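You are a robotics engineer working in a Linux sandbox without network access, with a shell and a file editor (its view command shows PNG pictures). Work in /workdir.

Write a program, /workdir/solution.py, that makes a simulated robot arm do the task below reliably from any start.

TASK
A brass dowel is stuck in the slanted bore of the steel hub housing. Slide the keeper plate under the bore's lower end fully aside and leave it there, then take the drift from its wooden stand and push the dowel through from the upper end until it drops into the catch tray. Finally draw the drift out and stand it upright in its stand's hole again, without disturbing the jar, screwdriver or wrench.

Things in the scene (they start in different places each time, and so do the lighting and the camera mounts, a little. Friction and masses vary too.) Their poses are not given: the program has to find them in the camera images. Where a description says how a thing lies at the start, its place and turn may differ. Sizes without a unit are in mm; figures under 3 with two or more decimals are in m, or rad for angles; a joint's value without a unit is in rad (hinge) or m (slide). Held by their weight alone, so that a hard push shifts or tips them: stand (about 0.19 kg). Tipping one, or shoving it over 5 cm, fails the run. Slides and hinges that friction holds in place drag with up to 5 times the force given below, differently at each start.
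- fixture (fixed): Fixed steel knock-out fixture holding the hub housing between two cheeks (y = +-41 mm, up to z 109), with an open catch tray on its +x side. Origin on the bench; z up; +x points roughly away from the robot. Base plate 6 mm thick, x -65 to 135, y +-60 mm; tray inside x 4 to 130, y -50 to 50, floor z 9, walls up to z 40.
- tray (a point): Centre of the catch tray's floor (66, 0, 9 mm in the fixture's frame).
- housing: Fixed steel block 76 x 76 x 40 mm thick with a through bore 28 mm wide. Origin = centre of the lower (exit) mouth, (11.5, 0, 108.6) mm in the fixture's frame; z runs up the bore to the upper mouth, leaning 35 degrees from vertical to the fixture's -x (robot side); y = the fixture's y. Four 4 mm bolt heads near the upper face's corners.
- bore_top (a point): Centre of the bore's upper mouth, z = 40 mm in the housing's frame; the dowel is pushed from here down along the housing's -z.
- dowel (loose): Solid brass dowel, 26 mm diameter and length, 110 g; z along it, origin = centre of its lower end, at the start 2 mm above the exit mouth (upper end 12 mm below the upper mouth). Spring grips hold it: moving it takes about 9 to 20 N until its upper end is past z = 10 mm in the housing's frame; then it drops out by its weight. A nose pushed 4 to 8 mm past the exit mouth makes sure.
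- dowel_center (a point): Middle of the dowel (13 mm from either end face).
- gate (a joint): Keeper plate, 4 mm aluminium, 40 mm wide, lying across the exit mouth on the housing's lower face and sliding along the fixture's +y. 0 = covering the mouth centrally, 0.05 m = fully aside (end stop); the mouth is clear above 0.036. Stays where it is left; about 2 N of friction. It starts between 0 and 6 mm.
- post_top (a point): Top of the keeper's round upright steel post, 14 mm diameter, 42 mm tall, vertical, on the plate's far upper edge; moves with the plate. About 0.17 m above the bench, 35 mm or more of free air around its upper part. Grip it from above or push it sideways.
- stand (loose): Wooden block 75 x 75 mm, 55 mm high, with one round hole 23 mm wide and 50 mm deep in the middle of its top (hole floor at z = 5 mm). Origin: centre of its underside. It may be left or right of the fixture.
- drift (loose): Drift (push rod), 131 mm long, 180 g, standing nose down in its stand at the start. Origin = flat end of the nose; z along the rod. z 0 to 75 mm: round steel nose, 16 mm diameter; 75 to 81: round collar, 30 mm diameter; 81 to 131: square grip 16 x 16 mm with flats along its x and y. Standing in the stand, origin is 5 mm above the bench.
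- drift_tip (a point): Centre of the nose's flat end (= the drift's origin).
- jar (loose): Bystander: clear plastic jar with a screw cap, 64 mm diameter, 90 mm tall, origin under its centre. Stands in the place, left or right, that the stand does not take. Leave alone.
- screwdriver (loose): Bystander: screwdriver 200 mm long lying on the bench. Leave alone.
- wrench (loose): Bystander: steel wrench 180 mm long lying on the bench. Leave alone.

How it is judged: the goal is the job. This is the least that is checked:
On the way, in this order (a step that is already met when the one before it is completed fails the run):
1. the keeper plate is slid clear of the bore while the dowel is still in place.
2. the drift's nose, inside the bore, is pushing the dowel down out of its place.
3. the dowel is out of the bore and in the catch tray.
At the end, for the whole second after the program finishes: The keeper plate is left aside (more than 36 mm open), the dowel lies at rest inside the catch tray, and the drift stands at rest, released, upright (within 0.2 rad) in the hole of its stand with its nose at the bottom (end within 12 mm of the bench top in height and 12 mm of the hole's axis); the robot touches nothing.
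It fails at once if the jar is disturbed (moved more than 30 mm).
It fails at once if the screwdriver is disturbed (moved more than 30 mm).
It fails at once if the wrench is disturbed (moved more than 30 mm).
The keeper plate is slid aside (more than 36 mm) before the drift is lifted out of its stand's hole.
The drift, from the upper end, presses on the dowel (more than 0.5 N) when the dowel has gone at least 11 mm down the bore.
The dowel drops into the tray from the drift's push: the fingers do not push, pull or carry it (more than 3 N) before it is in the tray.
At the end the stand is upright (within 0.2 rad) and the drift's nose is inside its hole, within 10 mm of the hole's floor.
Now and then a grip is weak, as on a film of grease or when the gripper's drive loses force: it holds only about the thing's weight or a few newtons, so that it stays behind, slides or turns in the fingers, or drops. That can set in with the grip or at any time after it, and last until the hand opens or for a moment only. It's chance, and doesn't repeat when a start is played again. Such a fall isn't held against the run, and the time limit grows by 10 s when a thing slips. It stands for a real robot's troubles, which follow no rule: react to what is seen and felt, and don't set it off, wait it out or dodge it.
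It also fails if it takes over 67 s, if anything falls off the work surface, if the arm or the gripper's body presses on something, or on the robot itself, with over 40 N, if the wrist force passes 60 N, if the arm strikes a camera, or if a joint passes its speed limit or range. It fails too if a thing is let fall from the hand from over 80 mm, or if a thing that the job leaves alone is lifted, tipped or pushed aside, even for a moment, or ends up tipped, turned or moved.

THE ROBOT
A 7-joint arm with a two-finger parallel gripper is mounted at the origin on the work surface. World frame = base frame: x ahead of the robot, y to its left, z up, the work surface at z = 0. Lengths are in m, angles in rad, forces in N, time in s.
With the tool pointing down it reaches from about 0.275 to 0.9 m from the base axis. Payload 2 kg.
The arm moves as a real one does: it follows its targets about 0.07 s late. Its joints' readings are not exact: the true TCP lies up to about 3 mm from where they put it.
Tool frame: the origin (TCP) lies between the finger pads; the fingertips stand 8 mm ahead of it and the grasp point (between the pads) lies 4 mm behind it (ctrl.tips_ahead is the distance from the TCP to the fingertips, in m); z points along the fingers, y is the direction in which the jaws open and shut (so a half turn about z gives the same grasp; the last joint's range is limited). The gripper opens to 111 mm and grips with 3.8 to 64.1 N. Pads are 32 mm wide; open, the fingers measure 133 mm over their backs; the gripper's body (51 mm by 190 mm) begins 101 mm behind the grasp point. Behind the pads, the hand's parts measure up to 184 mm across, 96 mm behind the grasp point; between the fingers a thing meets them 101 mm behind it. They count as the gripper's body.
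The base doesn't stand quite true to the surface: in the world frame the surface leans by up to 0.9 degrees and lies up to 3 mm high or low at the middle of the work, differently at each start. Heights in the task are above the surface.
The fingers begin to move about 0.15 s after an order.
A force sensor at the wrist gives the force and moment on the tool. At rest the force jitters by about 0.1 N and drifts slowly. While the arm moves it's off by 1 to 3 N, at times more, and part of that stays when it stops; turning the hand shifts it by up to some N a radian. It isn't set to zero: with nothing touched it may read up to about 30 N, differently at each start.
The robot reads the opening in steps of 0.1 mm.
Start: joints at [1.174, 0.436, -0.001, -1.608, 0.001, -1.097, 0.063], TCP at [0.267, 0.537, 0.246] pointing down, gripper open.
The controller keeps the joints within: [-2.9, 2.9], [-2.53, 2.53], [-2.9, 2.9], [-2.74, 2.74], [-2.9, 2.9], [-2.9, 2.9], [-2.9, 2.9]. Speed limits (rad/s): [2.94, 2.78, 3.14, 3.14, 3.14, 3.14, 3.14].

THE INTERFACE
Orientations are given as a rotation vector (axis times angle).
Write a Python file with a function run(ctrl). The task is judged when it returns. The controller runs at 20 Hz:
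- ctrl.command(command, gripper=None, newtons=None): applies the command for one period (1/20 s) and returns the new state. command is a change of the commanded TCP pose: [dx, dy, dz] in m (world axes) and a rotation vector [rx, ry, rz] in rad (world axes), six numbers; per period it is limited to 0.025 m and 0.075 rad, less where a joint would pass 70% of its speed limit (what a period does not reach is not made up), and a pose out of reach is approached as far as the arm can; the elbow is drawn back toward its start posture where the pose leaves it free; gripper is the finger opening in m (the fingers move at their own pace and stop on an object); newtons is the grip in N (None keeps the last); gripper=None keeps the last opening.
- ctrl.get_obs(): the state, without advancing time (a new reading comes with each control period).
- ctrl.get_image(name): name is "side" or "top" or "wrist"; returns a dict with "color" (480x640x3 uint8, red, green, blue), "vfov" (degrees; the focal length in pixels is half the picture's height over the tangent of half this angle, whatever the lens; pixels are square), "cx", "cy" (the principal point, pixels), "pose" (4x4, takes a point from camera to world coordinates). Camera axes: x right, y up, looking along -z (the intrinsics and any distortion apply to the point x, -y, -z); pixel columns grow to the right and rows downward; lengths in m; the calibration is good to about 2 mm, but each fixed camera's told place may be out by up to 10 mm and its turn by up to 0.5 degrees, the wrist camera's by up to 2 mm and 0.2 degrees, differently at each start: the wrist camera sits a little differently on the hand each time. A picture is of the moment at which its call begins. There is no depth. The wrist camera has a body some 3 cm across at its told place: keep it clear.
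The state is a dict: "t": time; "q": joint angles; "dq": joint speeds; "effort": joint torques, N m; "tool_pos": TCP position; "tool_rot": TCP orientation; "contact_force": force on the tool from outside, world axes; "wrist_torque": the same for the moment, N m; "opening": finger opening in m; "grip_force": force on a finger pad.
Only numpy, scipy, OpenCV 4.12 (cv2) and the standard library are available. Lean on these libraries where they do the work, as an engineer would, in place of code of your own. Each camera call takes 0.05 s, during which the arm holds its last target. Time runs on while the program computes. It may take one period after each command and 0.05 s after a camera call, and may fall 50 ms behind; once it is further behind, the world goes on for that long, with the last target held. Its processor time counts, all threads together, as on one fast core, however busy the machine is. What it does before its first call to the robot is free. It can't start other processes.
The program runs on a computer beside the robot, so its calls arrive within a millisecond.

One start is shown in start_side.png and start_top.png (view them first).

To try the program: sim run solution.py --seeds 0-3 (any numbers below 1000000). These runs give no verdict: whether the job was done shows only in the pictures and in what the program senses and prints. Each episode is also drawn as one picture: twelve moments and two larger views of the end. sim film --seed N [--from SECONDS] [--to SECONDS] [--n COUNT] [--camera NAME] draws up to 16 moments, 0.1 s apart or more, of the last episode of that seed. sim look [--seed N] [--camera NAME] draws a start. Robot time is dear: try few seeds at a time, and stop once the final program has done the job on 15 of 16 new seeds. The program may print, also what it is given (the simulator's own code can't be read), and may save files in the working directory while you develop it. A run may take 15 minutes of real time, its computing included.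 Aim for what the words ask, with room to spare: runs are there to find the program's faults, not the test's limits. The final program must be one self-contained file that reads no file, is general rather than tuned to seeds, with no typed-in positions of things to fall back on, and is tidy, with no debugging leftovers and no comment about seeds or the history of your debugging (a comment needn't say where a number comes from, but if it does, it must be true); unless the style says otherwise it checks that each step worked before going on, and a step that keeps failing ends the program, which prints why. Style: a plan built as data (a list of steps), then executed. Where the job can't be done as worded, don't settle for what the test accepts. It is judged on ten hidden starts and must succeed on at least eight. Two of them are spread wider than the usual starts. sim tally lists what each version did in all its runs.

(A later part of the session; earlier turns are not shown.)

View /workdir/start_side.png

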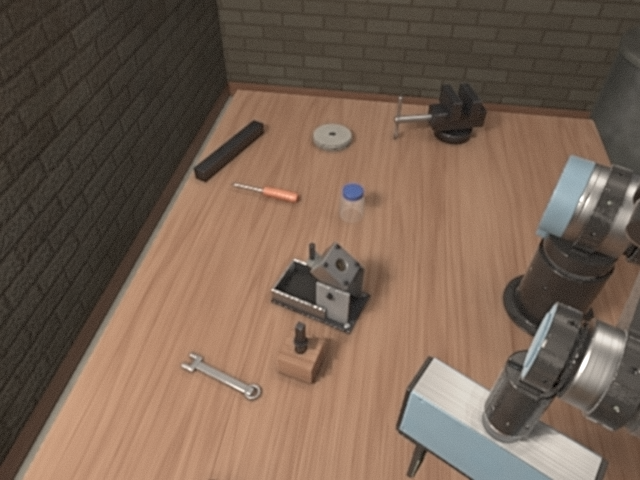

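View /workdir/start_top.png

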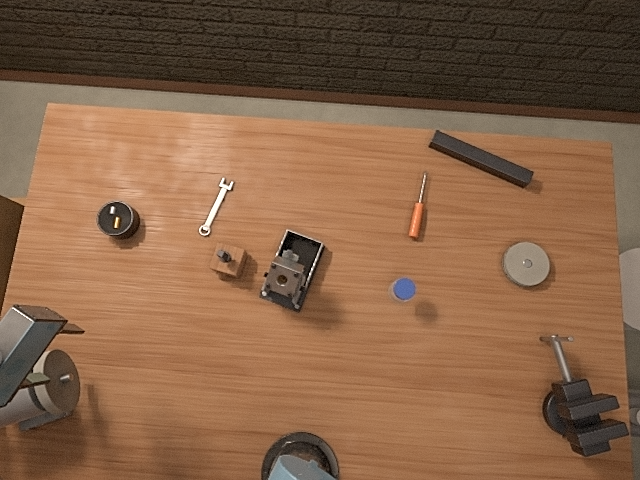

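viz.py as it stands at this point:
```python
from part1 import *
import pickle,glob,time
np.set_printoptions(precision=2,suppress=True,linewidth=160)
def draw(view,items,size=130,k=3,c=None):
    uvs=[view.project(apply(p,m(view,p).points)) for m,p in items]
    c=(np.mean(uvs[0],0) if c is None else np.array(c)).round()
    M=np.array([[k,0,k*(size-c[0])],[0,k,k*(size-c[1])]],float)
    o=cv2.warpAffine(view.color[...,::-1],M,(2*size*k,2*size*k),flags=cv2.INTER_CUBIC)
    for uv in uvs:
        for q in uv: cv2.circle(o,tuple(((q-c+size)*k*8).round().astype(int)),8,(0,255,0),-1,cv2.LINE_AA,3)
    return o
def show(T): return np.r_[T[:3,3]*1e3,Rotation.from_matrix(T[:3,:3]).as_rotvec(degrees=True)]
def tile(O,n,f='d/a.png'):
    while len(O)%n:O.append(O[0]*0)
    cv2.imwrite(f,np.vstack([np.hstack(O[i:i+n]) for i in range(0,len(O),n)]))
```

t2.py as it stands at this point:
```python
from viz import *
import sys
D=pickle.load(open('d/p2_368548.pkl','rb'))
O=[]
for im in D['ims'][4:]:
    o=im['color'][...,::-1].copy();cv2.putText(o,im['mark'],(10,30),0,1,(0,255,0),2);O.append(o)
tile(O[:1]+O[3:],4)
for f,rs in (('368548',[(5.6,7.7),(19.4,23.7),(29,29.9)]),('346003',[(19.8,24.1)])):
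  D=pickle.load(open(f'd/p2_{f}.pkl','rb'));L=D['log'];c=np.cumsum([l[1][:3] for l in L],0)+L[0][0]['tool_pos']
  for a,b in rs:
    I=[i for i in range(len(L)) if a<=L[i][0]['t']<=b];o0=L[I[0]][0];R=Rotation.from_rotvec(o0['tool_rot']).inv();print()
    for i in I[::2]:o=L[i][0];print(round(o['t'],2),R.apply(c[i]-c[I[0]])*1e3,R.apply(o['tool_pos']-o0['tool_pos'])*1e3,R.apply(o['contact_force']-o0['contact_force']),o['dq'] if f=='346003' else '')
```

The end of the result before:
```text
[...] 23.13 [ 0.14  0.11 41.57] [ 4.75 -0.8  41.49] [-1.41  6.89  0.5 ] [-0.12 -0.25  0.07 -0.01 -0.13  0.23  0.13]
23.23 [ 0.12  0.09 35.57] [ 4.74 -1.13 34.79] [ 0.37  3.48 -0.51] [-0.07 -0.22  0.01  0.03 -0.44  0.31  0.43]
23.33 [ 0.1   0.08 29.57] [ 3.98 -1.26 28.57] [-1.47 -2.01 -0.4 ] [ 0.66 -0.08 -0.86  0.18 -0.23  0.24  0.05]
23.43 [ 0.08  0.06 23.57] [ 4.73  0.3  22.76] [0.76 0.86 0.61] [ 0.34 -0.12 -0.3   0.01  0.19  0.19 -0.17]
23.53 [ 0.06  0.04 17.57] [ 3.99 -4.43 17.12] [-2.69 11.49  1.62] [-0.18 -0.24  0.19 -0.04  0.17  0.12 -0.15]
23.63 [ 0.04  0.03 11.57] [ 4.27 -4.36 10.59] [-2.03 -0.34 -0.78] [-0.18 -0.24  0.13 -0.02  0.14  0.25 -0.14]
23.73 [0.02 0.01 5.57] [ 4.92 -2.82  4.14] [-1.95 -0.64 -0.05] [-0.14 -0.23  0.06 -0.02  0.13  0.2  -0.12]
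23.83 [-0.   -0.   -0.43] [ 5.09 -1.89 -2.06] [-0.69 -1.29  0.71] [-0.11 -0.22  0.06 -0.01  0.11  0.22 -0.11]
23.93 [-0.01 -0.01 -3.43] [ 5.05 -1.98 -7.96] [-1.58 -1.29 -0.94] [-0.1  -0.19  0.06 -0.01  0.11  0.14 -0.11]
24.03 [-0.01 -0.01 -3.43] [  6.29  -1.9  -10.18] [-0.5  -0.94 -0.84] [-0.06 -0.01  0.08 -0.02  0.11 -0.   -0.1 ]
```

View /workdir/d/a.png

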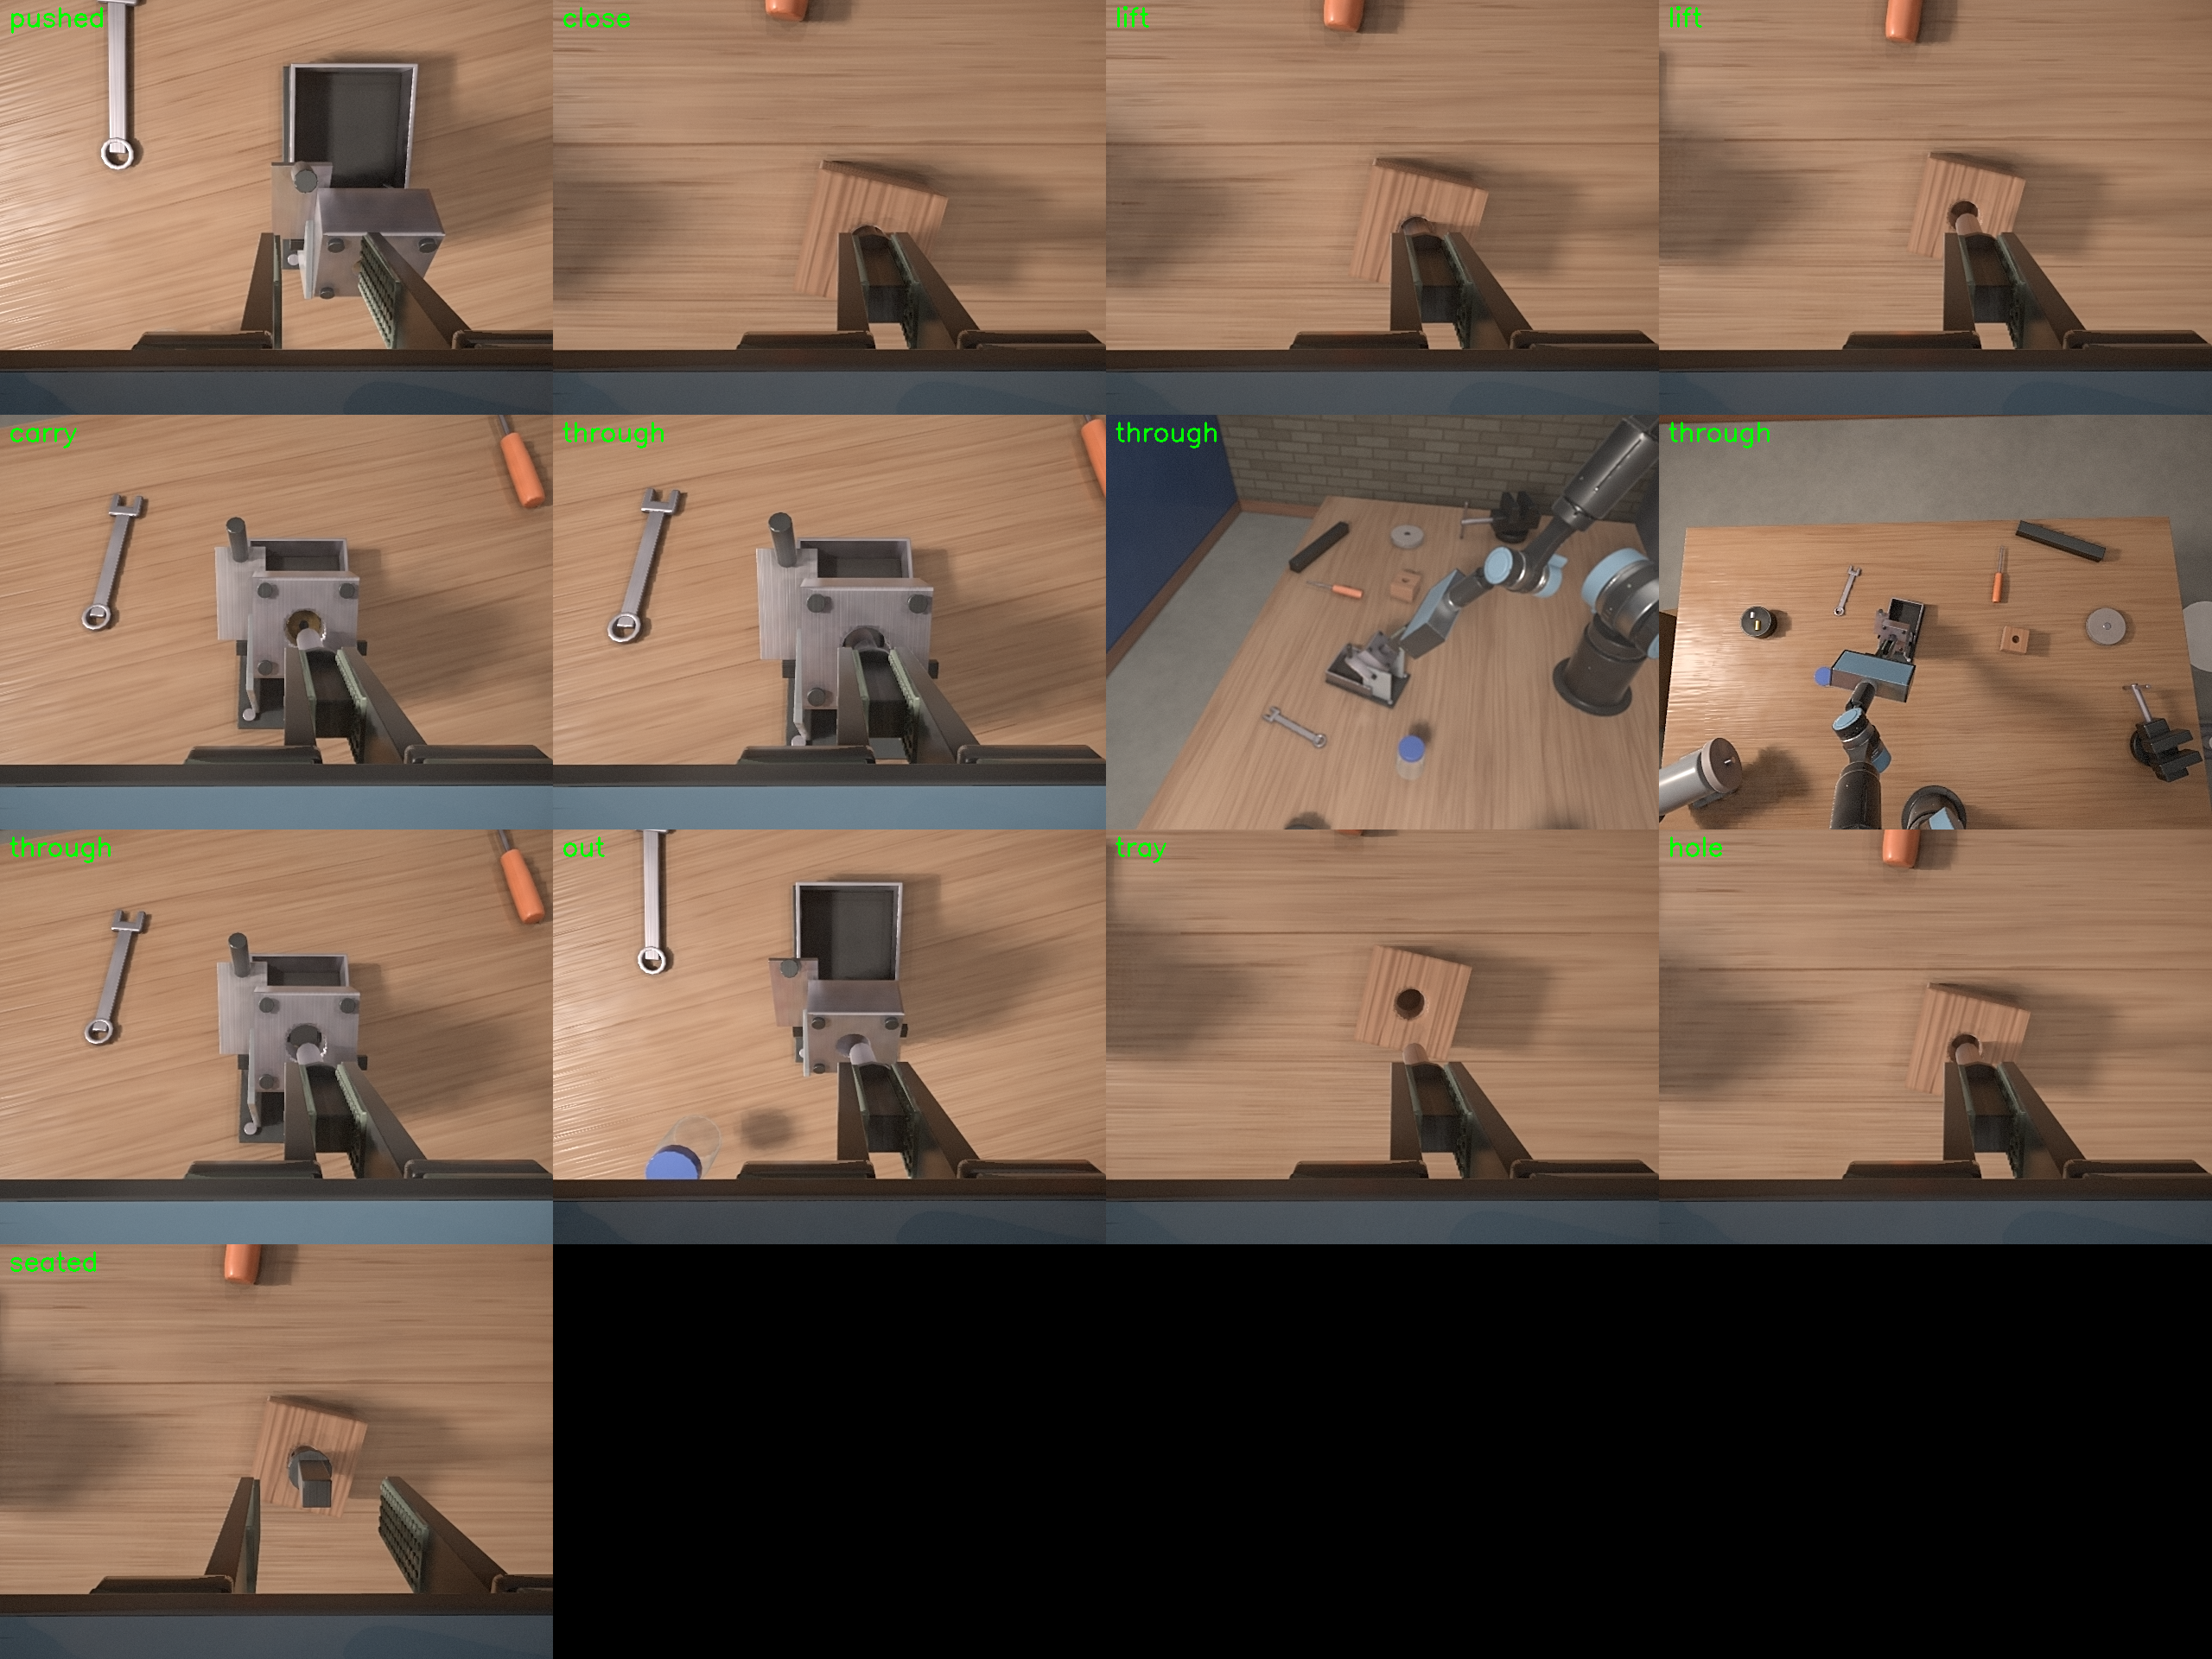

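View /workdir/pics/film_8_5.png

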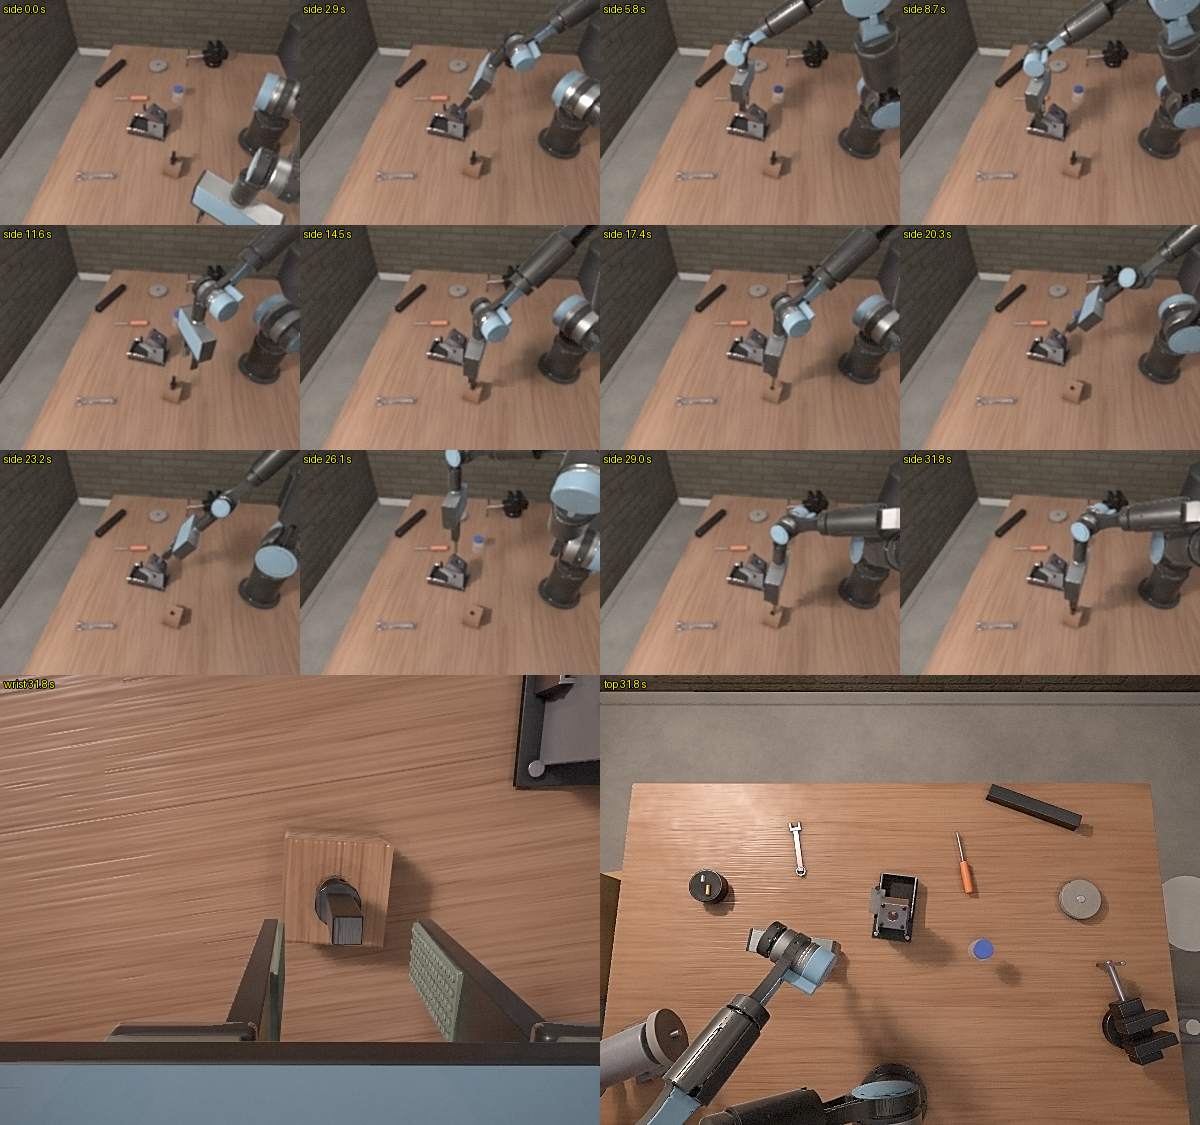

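```bash
cd /workdir; sim film --seed 4 --from 21.3 --to 22.4 --n 6 --camera side; sim film --seed 4 --from 24 --to 26 --n 6 --camera wrist; cat > t2.py <<'E'
from viz import *
O=[]
for f in ['368548','346003']:
  D=pickle.load(open(f'd/p2_{f}.pkl','rb'));s,F=spot_fixture(View(D['ims'][0]))
  for im in D['ims']:
    if im['mark'] in('through','out') and (im['name']!='wrist' or im['mark']=='out'):
        v=View(im);O.append(draw(v,[],*((50,6) if im['name']!='wrist' else (150,2)),c=v.project(apply(F,[.04,0,.04]))))
tile(O,3)
E
python3 t2.py
```

View /workdir/d/a.png

```text
picture: /workdir/pics/part_0_4.png
picture: /workdir/pics/part_1_4.png
```

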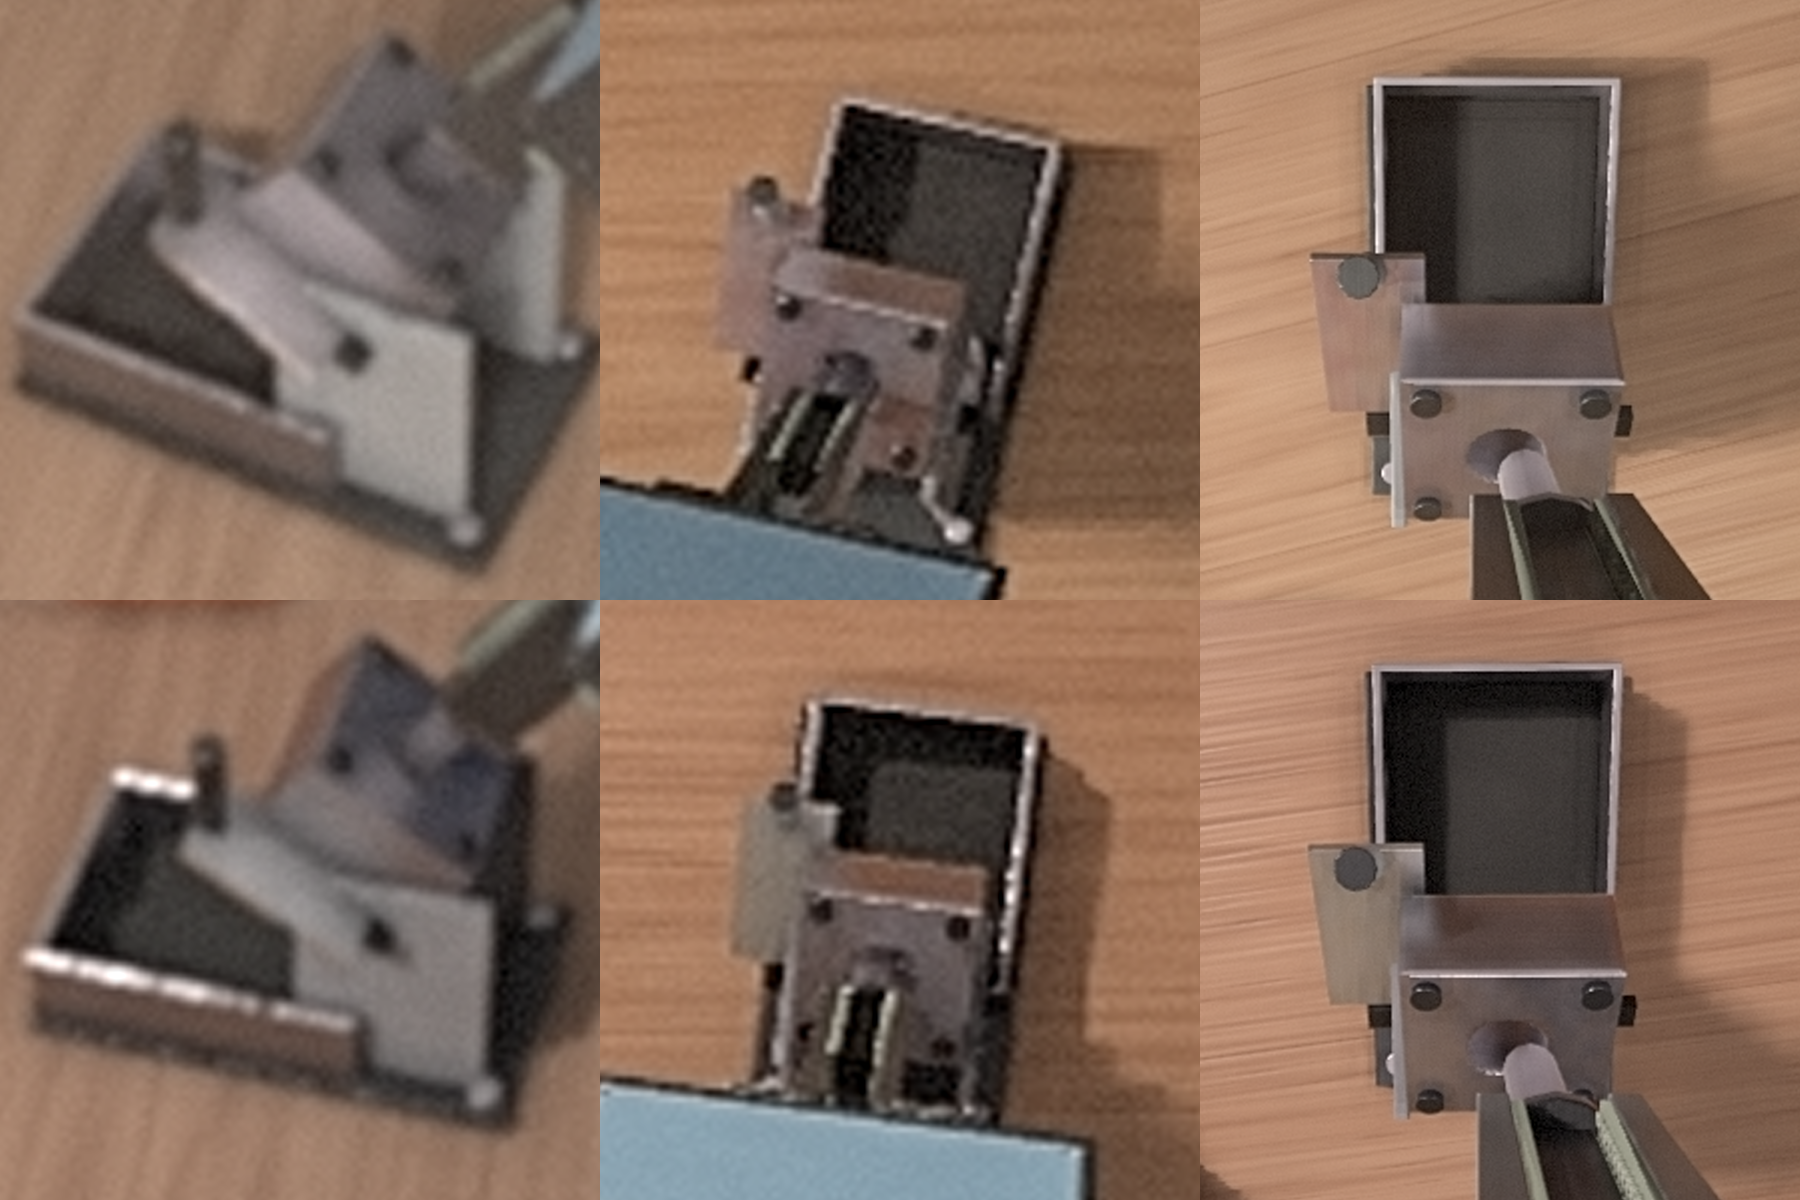

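```bash
cd /workdir; cat > kin.py <<'E'
from viz import *
AX=[Z,Y,Z,Y,Z,Y,Z]
def fk(q,p,sg):
    q=np.atleast_2d(q);R=Rotation.identity(len(q));t=np.zeros((len(q),3))
    offs=[[0,0,0],[0,0,p[0]],[0,0,0],[p[1],0,p[2]],[p[3],0,0],[p[5],0,p[4]],[p[6],0,0]]
    for i in range(7):
        t=t+R.apply(offs[i]);R=R*Rotation.from_rotvec(np.outer(q[:,i]*sg[i],AX[i]))
    return t+R.apply([0,0,p[7]]),R*Rotation.from_rotvec(p[8]*Z)
if __name__=='__main__':
    L=[l[0] for f in glob.glob('d/p2_*') for l in pickle.load(open(f,'rb'))['log'][::5]]
    q=np.array([o['q'] for o in L]);P=np.array([o['tool_pos'] for o in L]);Rr=Rotation.from_rotvec([o['tool_rot'] for o in L])
    for s in product([1,-1],repeat=3):
      for p8 in (0,3.14):
        sg=[1,1,s[0],-1,s[1],-1,s[2]]
        def res(p):t,R=fk(q,p,sg);return np.r_[(t-P).ravel(),(R*Rr.inv()).as_rotvec().ravel()*.3]
        r=least_squares(res,[.3,0,.4,0,.4,0,0,.3,p8],max_nfev=20);print(sg,np.round(r.x,4).tolist(),np.std(r.fun))
E
python3 kin.py | sort -k17 -g | head -3
for s in $(seq 100 139); do f=$(sim look --seed $s --camera top | awk '{print $2}'); mv $f d/look_top_$s.png; done
python3 - <<'E'
from viz import *
D=pickle.load(open('d/p0_1.pkl','rb'));t=D['top'];sd=View(D['side']);sd.darkness=lambda:np.ones((480,640),np.float32)
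O=[]
for s in range(100,140):
    t['color']=cv2.imread(f'd/look_top_{s}.png')[...,::-1].copy();v=View(t);a,F=spot_fixture(v);b,d=spot_standing_drift(v,sd)
    print(s,round(a,2),show(F)[[0,1,5]],round(b,2),show(d)[:2],round(np.hypot(*d[:2,3]),2),apply(inv(F),d[:3,3])[:2])
E
```

```text
[1, 1, 1, -1, 1, -1, 1] [0.2918, 0.0682, 0.4801, -0.0103, 0.399, 0.0022, 0.0303, 0.2749, 3.1416] 0.017711763010820072
[1, 1, 1, -1, 1, -1, 1] [0.2918, 0.0682, 0.4801, -0.0103, 0.399, 0.0022, 0.0303, 0.2749, 3.1416] 0.0177117630138506
[1, 1, 1, -1, -1, -1, -1] [0.0787, 0.2193, 0.2523, -0.102, 0.2428, 0.003, -0.0099, -0.0417, -2.7326] 0.10975228551538371
100 0.48 [488.19 107.06 -15.  ] 0.48 [492. 306.] 0.58 [-0.05  0.19]
101 0.84 [591.05 -11.83   3.  ] 0.83 [574. 304.] 0.65 [-0.    0.32]
102 0.73 [443.43 -24.52  -9.  ] 0.73 [ 448. -356.] 0.57 [ 0.06 -0.33]
103 0.78 [607.76 -93.28  12.  ] 0.49 [ 542. -322.] 0.63 [-0.11 -0.21]
104 0.83 [651.76   1.28 -12.  ] 0.77 [582. 184.] 0.61 [-0.11  0.16]
105 0.85 [623.05  84.17   3.  ] 0.71 [ 532. -348.] 0.64 [-0.11 -0.43]
106 0.85 [539.05  51.83  -3.  ] 0.65 [506. 302.] 0.59 [-0.05  0.25]
107 0.86 [559.19  14.34   6.  ] 0.59 [422. 160.] 0.45 [-0.12  0.16]
108 0.85 [555.05 -44.17  -3.  ] 0.57 [ 586. -322.] 0.67 [ 0.05 -0.28]
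109 0.86 [563.05 -60.17  -3.  ] 0.77 [408. 128.] 0.43 [-0.16  0.18]
110 0.85 [551.05 -16.17  -3.  ] 0.53 [430. 368.] 0.57 [-0.14  0.38]
111 0.85 [ 459.19 -121.66    6.  ] 0.8 [414. 334.] 0.53 [0.   0.46]
112 0.81 [612.19 -32.94 -15.  ] 0.68 [ 538. -354.] 0.64 [ 0.01 -0.33]
113 0.75 [523.19  58.34   6.  ] 0.45 [ 556. -162.] 0.58 [ 0.01 -0.22]
114 0.85 [ 579.19 -145.66    6.  ] 0.81 [ 566. -390.] 0.69 [-0.04 -0.24]
115 0.76 [475.76 -29.28  12.  ] 0.75 [426. 296.] 0.52 [0.02 0.33]
116 0.67 [628.71  83.18  18.  ] 0.41 [ 434. -348.] 0.56 [-0.32 -0.35]
117 0.85 [511.05  59.83  -3.  ] 0.81 [508. 226.] 0.56 [-0.01  0.17]
118 0.81 [539.43 131.48  -9.  ] 0.5 [ 444. -326.] 0.55 [-0.02 -0.47]
119 0.85 [615.76  61.28 -12.  ] 0.52 [436. 212.] 0.48 [-0.21  0.11]
120 0.83 [ 507.19 -153.66    6.  ] 0.74 [402. 184.] 0.44 [-0.07  0.35]
121 0.6 [507.05  56.17   3.  ] 0.64 [440. 244.] 0.5 [-0.06  0.19]
122 0.61 [587.43 -72.52  -9.  ] 0.39 [ 546. -266.] 0.61 [-0.01 -0.2 ]
123 0.83 [ 631.43 -112.52   -9.  ] 0.82 [ 576. -300.] 0.65 [-0.03 -0.19]
124 0.86 [515.43  60.52   9.  ] 0.71 [ 494. -212.] 0.54 [-0.06 -0.27]
125 0.65 [547.76 113.28 -12.  ] 0.47 [402. 392.] 0.56 [-0.2   0.24]
126 0.84 [628.71  91.18  18.  ] 0.46 [466. 190.] 0.5 [-0.12  0.14]
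127 0.71 [ 595.76 -117.28   12.  ] 0.7 [504. 366.] 0.62 [0.01 0.49]
128 0.87 [507.05 -20.17  -3.  ] 0.63 [ 392. -350.] 0.53 [-0.1  -0.34]
129 0.87 [547.76  42.72  12.  ] 0.61 [ 604. -188.] 0.63 [ 0.01 -0.24]
130 0.86 [543.05 -28.17  -3.  ] 0.8 [482. 224.] 0.53 [-0.07  0.25]
131 0.76 [475.43 107.48  -9.  ] 0.77 [536. 338.] 0.63 [0.02 0.24]
132 0.87 [544.19 -79.06  15.  ] 0.46 [ 498. -286.] 0.57 [-0.1  -0.19]
133 0.66 [643. -34.   0.] 0.6 [ 520. -318.] 0.61 [-0.12 -0.28]
134 0.86 [643.43 124.52   9.  ] 0.78 [ 476. -338.] 0.58 [-0.24 -0.43]
135 0.71 [ 576.71 -148.82   18.  ] 0.37 [ 414. -252.] 0.48 [-0.19 -0.05]
136 0.74 [575.05 -88.17  -3.  ] 0.59 [ 524. -316.] 0.61 [-0.04 -0.23]
137 0.82 [519.19  -9.66   6.  ] 0.53 [576. 262.] 0.63 [0.08 0.26]
138 0.53 [516.19 -23.06  15.  ] 0.78 [460. 332.] 0.57 [0.04 0.36]
139 0.71 [468.19 -48.94 -15.  ] 0.53 [ 560. -320.] 0.64 [ 0.16 -0.24]
```

```bash
cd /workdir; cat > probe3.py <<'E'
for f in ['part1.py','part2.py','rec.py']:exec(open(f).read())
np.set_printoptions(precision=2,suppress=True,linewidth=160)
def run(c):
    c=Rec(c)
    try:go(c)
    except Exception:print(traceback.format_exc())
    c.save('p3')
def go(c):
    a=Arm(c)
    def mark(n):c.marks.append((a.obs['t'],n));print(round(a.obs['t'],2),n,a.obs['q'],a.opening,a.obs['grip_force'])
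    top,side=a.look('top'),a.look('side')
    _,F=spot_fixture(top);_,d=spot_standing_drift(top,side)
    a.move(F@hand_pose((-.03,0,.235),0,.2));v1=a.look()
    F=search([v1],fixture_edges,[F@turn(x*Z) for x in np.radians([-3,0,3])],grid(span(.03,.002),span(.03,.002),[0]))
    a.move(F@hand_pose((.04,0,.22)));v0=a.look()
    F=search([v0,v1],fixture_edges,[F@turn(x*Z) for x in np.radians([-1.5,0,1.5])],grid(span(.008,.002),span(.002,.002),span(.01,.002)))
    F,q=refine([v0,v1],fixture_edges,F,np.array([.01,.01,.01,.006,.006,.05]));print(q)
    mark('keeper');a.fingers(.04,40,wait=False)
    a.move(F@hand_pose((.055,.003,.205)),F@hand_pose((.055,.003,.163)),speed=.15);z=a.force;mark('push')
    a.push(F[:3,1],.055,.05,18,z);print(a.push(F[:3,1],.02,.015,6));mark('pushed')
    a.move(a.target@shift(0,.008,0),a.target@shift(0,.008,-.02),F@hand_pose((.02,.035,.22)),speed=.15);a.look();mark('stand')
    b=bearing(d[:3,3]);S=d@turn(b*Z)
    a.fingers(.06,wait=False)
    a.move(S@hand_pose((-.065,0,.21)));s0=a.look()
    d=search([s0],seated_drift_edges,[d@turn(x*Z) for x in np.radians(np.arange(0,90,15))],grid(span(.03,.002),span(.03,.002),[0]))
    S=placed(S,d[:3,3]);a.move(S@hand_pose((0,0,.17),0,-.3));s1=a.look()
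    d=search([s0,s1],seated_drift_edges,[d@turn(x*Z) for x in np.radians(np.arange(0,90,10))],grid(span(.004,.001),span(.004,.001),span(.01,.002)))
    d,q=refine([s0,s1],seated_drift_edges,d,np.array([.005,.005,.005,.01,.01,.3]));print(q,d[:3,3]*1e3)
    d=max((d@turn(k*np.pi/2*Z) for k in range(4)),key=lambda p:p[:3,0]@S[:3,0])
    G=d@hand_pose((-.004,0,.0965),0,-np.radians(25))
    a.move(shift(z=.05)@G,shift(z=.012)@G,speed=.15);z=a.force;mark('down');print(a.push(-d[:3,2],.012,.025,6,z));a.wait(.1)
    mark('close');a.fingers(0,60);a.look();mark('lift');G=a.target
    a.move(shift(z=.085)@G,speed=.15);a.look();mark('carry')
    inh=inv(G)@d;H=F@HOUSING;sd=np.sign(apply(inv(F),d[:3,3])[1]);print(inh.round(4).tolist())
    at=lambda p:p@inv(inh)
    a.move(at(F@shift(-.05,sd*.1,.18)@turn(-.3*Y)),at(H@shift(z=.075)),at(H@shift(z=.056)));a.look();mark('in');z=a.force
    print(a.push(-H[:3,2],.022,.025,8,z),a.push(-H[:3,2],.040,.025,40,z));a.wait(.3);mark('through');a.look()
    print(a.push(H[:3,2],.075,.08,15,z));a.wait(.2);a.look();mark('out')
    a.move(at(F@shift(-.05,sd*.1,.18)@turn(-.3*Y)),shift(z=.085)@G);a.look();mark('hole')
    a.move(shift(z=.056)@G);a.look();z=a.force;mark('insert');print(a.push(-Z,.012,.02,5,z),a.push(-Z,.038,.06,5,z),a.push(-Z,.012,.01,4,z));mark('seated')
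    a.fingers(.06);a.move(shift(z=.07)@G);a.look();mark('end')
    a.fingers(.11,wait=False)
    a.move(shift(z=.13)@G,F@hand_pose((.09,0,.23)));a.look();mark('tray')
E
sim run probe3.py --seeds 6,8,135; cat > t2.py <<'E'
from viz import *
O=[]
for f in sorted(glob.glob('d/p3_*')):
  D=pickle.load(open(f,'rb'));print([i['mark'] for i in D['ims']])
  for k in [8,9,11,12,15]:
    if k<len(D['ims']):O.append(draw(View(D['ims'][k]),[],100,2,c=(350,260)))
tile(O,5)
E
python3 t2.py
```

View /workdir/d/a.png

```text
seed 6: ran (30.75 s, 0.55 s of it while the program computed)
  peaks (forces smoothed over 0.04 s; joint_speed as a share of its limit): {'wrist_N': 16.49, 'joint_speed': 0.47}
  printed:
    0.7325581395348837
    3.69 keeper [ 0.2   0.52 -0.23 -1.58  0.13 -1.06 -0.01] 0.11114199999999999 0.0
    4.74 push [ 0.14  0.58 -0.14 -1.6   0.1  -0.97  0.02] 0.040015999999999996 0.0
    False
    6.64 pushed [ 0.19  0.57 -0.06 -1.61  0.04 -0.97  0.17] 0.040138 7.0137061178684235
    7.79 stand [ 0.14  0.45 -0.06 -1.65  0.04 -1.04  0.13] 0.040015999999999996 0.0
    0.8313253012048193 [366.43 397.23   9.63]
    12.85 down [ 0.77  0.71  0.11 -1.54  0.03 -1.31  0.18] 0.060024 0.0
    True
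    13.45 close [ 0.77  0.72  0.1  -1.55  0.03 -1.29  0.18] 0.060024 0.0
    13.85 lift [ 0.77  0.72  0.1  -1.55  0.03 -1.29  0.18] 0.015738 59.998521323417435
    15.05 carry [ 0.77  0.63  0.1  -1.49  0.04 -1.45  0.18] 0.015738 59.99601481261607
    [[0.9063, -0.0, -0.4226, 0.0444], [0.0, -1.0, 0.0, 0.0003], [-0.4226, -0.0, -0.9063, 0.0858], [0.0, 0.0, 0.0, 1.0]]
    17.15 in [ 0.32  0.22 -0.27 -1.99  0.06 -0.77  0.08] 0.015738 59.98969525471807
    True True
    20.0 through [ 0.21  0.33 -0.16 -1.99  0.06 -0.66  0.07] 0.015738 59.9657790236779
    True
    21.2 out [ 0.24  0.17 -0.18 -2.02  0.02 -0.79  0.12] 0.015738 59.96573186446312
    23.25 hole [ 0.69  0.61  0.22 -1.52 -0.01 -1.44  0.24] 0.015738 59.96500623886277
    23.75 insert [ 0.71  0.65  0.2  -1.54 -0.01 -1.39  0.23] 0.015738 59.96512338389948
    True True False
    25.75 seated [ 0.75  0.72  0.14 -1.56  0.02 -1.29  0.2 ] 0.015738 59.96501384077419
    26.95 end [ 0.76  0.64  0.12 -1.51  0.03 -1.42  0.19] 0.060024 0.0
    29.4 tray [ 0.1   0.56 -0.1  -1.44  0.07 -1.14  0.04] 0.110044 0.0
    d/p3_349169.pkl
seed 8: ran (30.41 s, 0.51 s of it while the program computed)
  peaks (forces smoothed over 0.04 s; joint_speed as a share of its limit): {'wrist_N': 16.04, 'joint_speed': 0.44}
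  printed:
    0.830945558739255
    3.51 keeper [ 0.38  0.37 -0.3  -1.83  0.13 -0.96 -0.14] 0.11114199999999999 0.0
    4.56 push [ 0.31  0.44 -0.21 -1.87  0.12 -0.84 -0.14] 0.040015999999999996 0.0
    False
    6.26 pushed [ 0.39  0.42 -0.14 -1.9   0.07 -0.83  0.02] 0.040138 6.243994385004044
    7.41 stand [ 0.34  0.29 -0.15 -1.92  0.05 -0.94 -0.02] 0.040015999999999996 0.0
    0.7267080745341615 [489.14 344.2    2.56]
    12.41 down [ 0.5   0.77  0.08 -1.41  0.18 -1.32  0.47] 0.060024 0.0
    True
    13.01 close [ 0.49  0.78  0.1  -1.43  0.17 -1.3   0.48] 0.060024 0.0
    13.41 lift [ 0.48  0.78  0.11 -1.43  0.16 -1.3   0.48] 0.015738 64.48313420583474
    14.61 carry [ 0.46  0.69  0.14 -1.38  0.15 -1.44  0.52] 0.015738 64.48082165434982
    [[0.9063, -0.0, -0.4226, 0.0443], [0.0, -1.0, 0.0, 0.0002], [-0.4226, -0.0, -0.9063, 0.0858], [0.0, 0.0, 0.0, 1.0]]
    16.56 in [ 0.33  0.01 -0.2  -2.23  0.02 -0.73 -0.07] 0.015738 64.45700649263983
    True True
    19.41 through [ 0.29  0.16 -0.17 -2.23  0.07 -0.58 -0.12] 0.015738 64.45568596458259
    True
    20.61 out [ 0.33 -0.03 -0.19 -2.23  0.01 -0.76 -0.06] 0.015738 64.45656067750292
    23.01 hole [ 0.46  0.69  0.15 -1.38  0.14 -1.44  0.53] 0.015738 64.48069048429772
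    24.01 insert [ 0.45  0.71  0.16 -1.4   0.14 -1.39  0.52] 0.015738 64.48095500407874
    True True False
    26.01 seated [ 0.45  0.77  0.17 -1.44  0.13 -1.29  0.51] 0.015738 64.6619120732958
    27.21 end [ 0.44  0.7   0.18 -1.4   0.13 -1.41  0.53] 0.060024 0.0
    29.06 tray [ 0.16  0.37 -0.01 -1.76  0.01 -1.01 -0.04] 0.110044 0.0
    d/p3_348462.pkl
seed 135: ran (31.27 s, 0.47 s of it while the program computed)
  peaks (forces smoothed over 0.04 s; joint_speed as a share of its limit): {'wrist_N': 11.25, 'joint_speed': 0.42}
  printed:
    0.7931034482758621
    5.69 keeper [-0.05  0.54 -0.1  -1.51  0.06 -1.09 -0.48] 0.11114199999999999 0.0
    6.79 push [-0.06  0.61 -0.06 -1.55  0.03 -0.98 -0.43] 0.040015999999999996 0.0
    False
    8.34 pushed [ 0.01  0.56 -0.04 -1.63  0.01 -0.94 -0.33] 0.040015999999999996 3.9092472195625305
    9.49 stand [-0.05  0.47 -0.03 -1.63  0.01 -1.04 -0.39] 0.040015999999999996 0.0
    0.775 [ 431.48 -234.38    6.27]
    14.17 down [-0.44  0.67 -0.04 -1.65  0.09 -1.24  0.11] 0.060024 0.0
    True
    14.77 close [-0.45  0.69 -0.02 -1.66  0.08 -1.22  0.12] 0.060024 0.0
    15.17 lift [-0.46  0.68 -0.01 -1.67  0.08 -1.22  0.12] 0.015738 59.889437556266785
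    16.37 carry [-0.47  0.57  0.01 -1.61  0.06 -1.38  0.14] 0.015738 59.88962173461914
    [[0.9063, 0.0, -0.4226, 0.0444], [-0.0, -1.0, 0.0, -0.0], [-0.4226, -0.0, -0.9063, 0.0858], [0.0, 0.0, 0.0, 1.0]]
    18.47 in [-0.36  0.25  0.12 -1.93  0.08 -0.81 -0.61] 0.015738 60.00004470348358
    True True
    21.32 through [-0.25  0.37  0.02 -1.9   0.11 -0.72 -0.61] 0.015738 59.99967813491821
    True
    22.52 out [-0.26  0.24 -0.02 -1.9   0.13 -0.84 -0.66] 0.015738 60.00050604343414
    24.57 hole [-0.38  0.6  -0.12 -1.58  0.12 -1.39  0.08] 0.015738 59.99949932098389
    25.07 insert [-0.4   0.63 -0.09 -1.61  0.11 -1.33  0.09] 0.015738 60.00002861022949
    True True False
    26.72 seated [-0.45  0.68 -0.02 -1.66  0.08 -1.23  0.12] 0.015738 60.0003719329834
    27.92 end [-0.47  0.59  0.01 -1.63  0.07 -1.35  0.14] 0.060024 0.0
    29.92 tray [-0.22  0.55  0.21 -1.45 -0.13 -1.15 -0.29] 0.110044 0.0
    d/p3_348880.pkl
seed 6 drawn, picture: /workdir/pics/film_11_6.png
seed 8 drawn, picture: /workdir/pics/film_11_8.png
seed 135 drawn, picture: /workdir/pics/film_11_135.png
3 run
['', '', '', '', 'pushed', 'stand', 'stand', 'close', 'lift', 'carry', 'through', 'through', 'out', 'hole', 'seated', 'end']
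['', '', '', '', 'pushed', 'stand', 'stand', 'close', 'lift', 'carry', 'through', 'through', 'out', 'hole', 'seated', 'end']
['', '', '', '', 'pushed', 'stand', 'stand', 'close', 'lift', 'carry', 'through', 'through', 'out', 'hole', 'seated', 'end']
```

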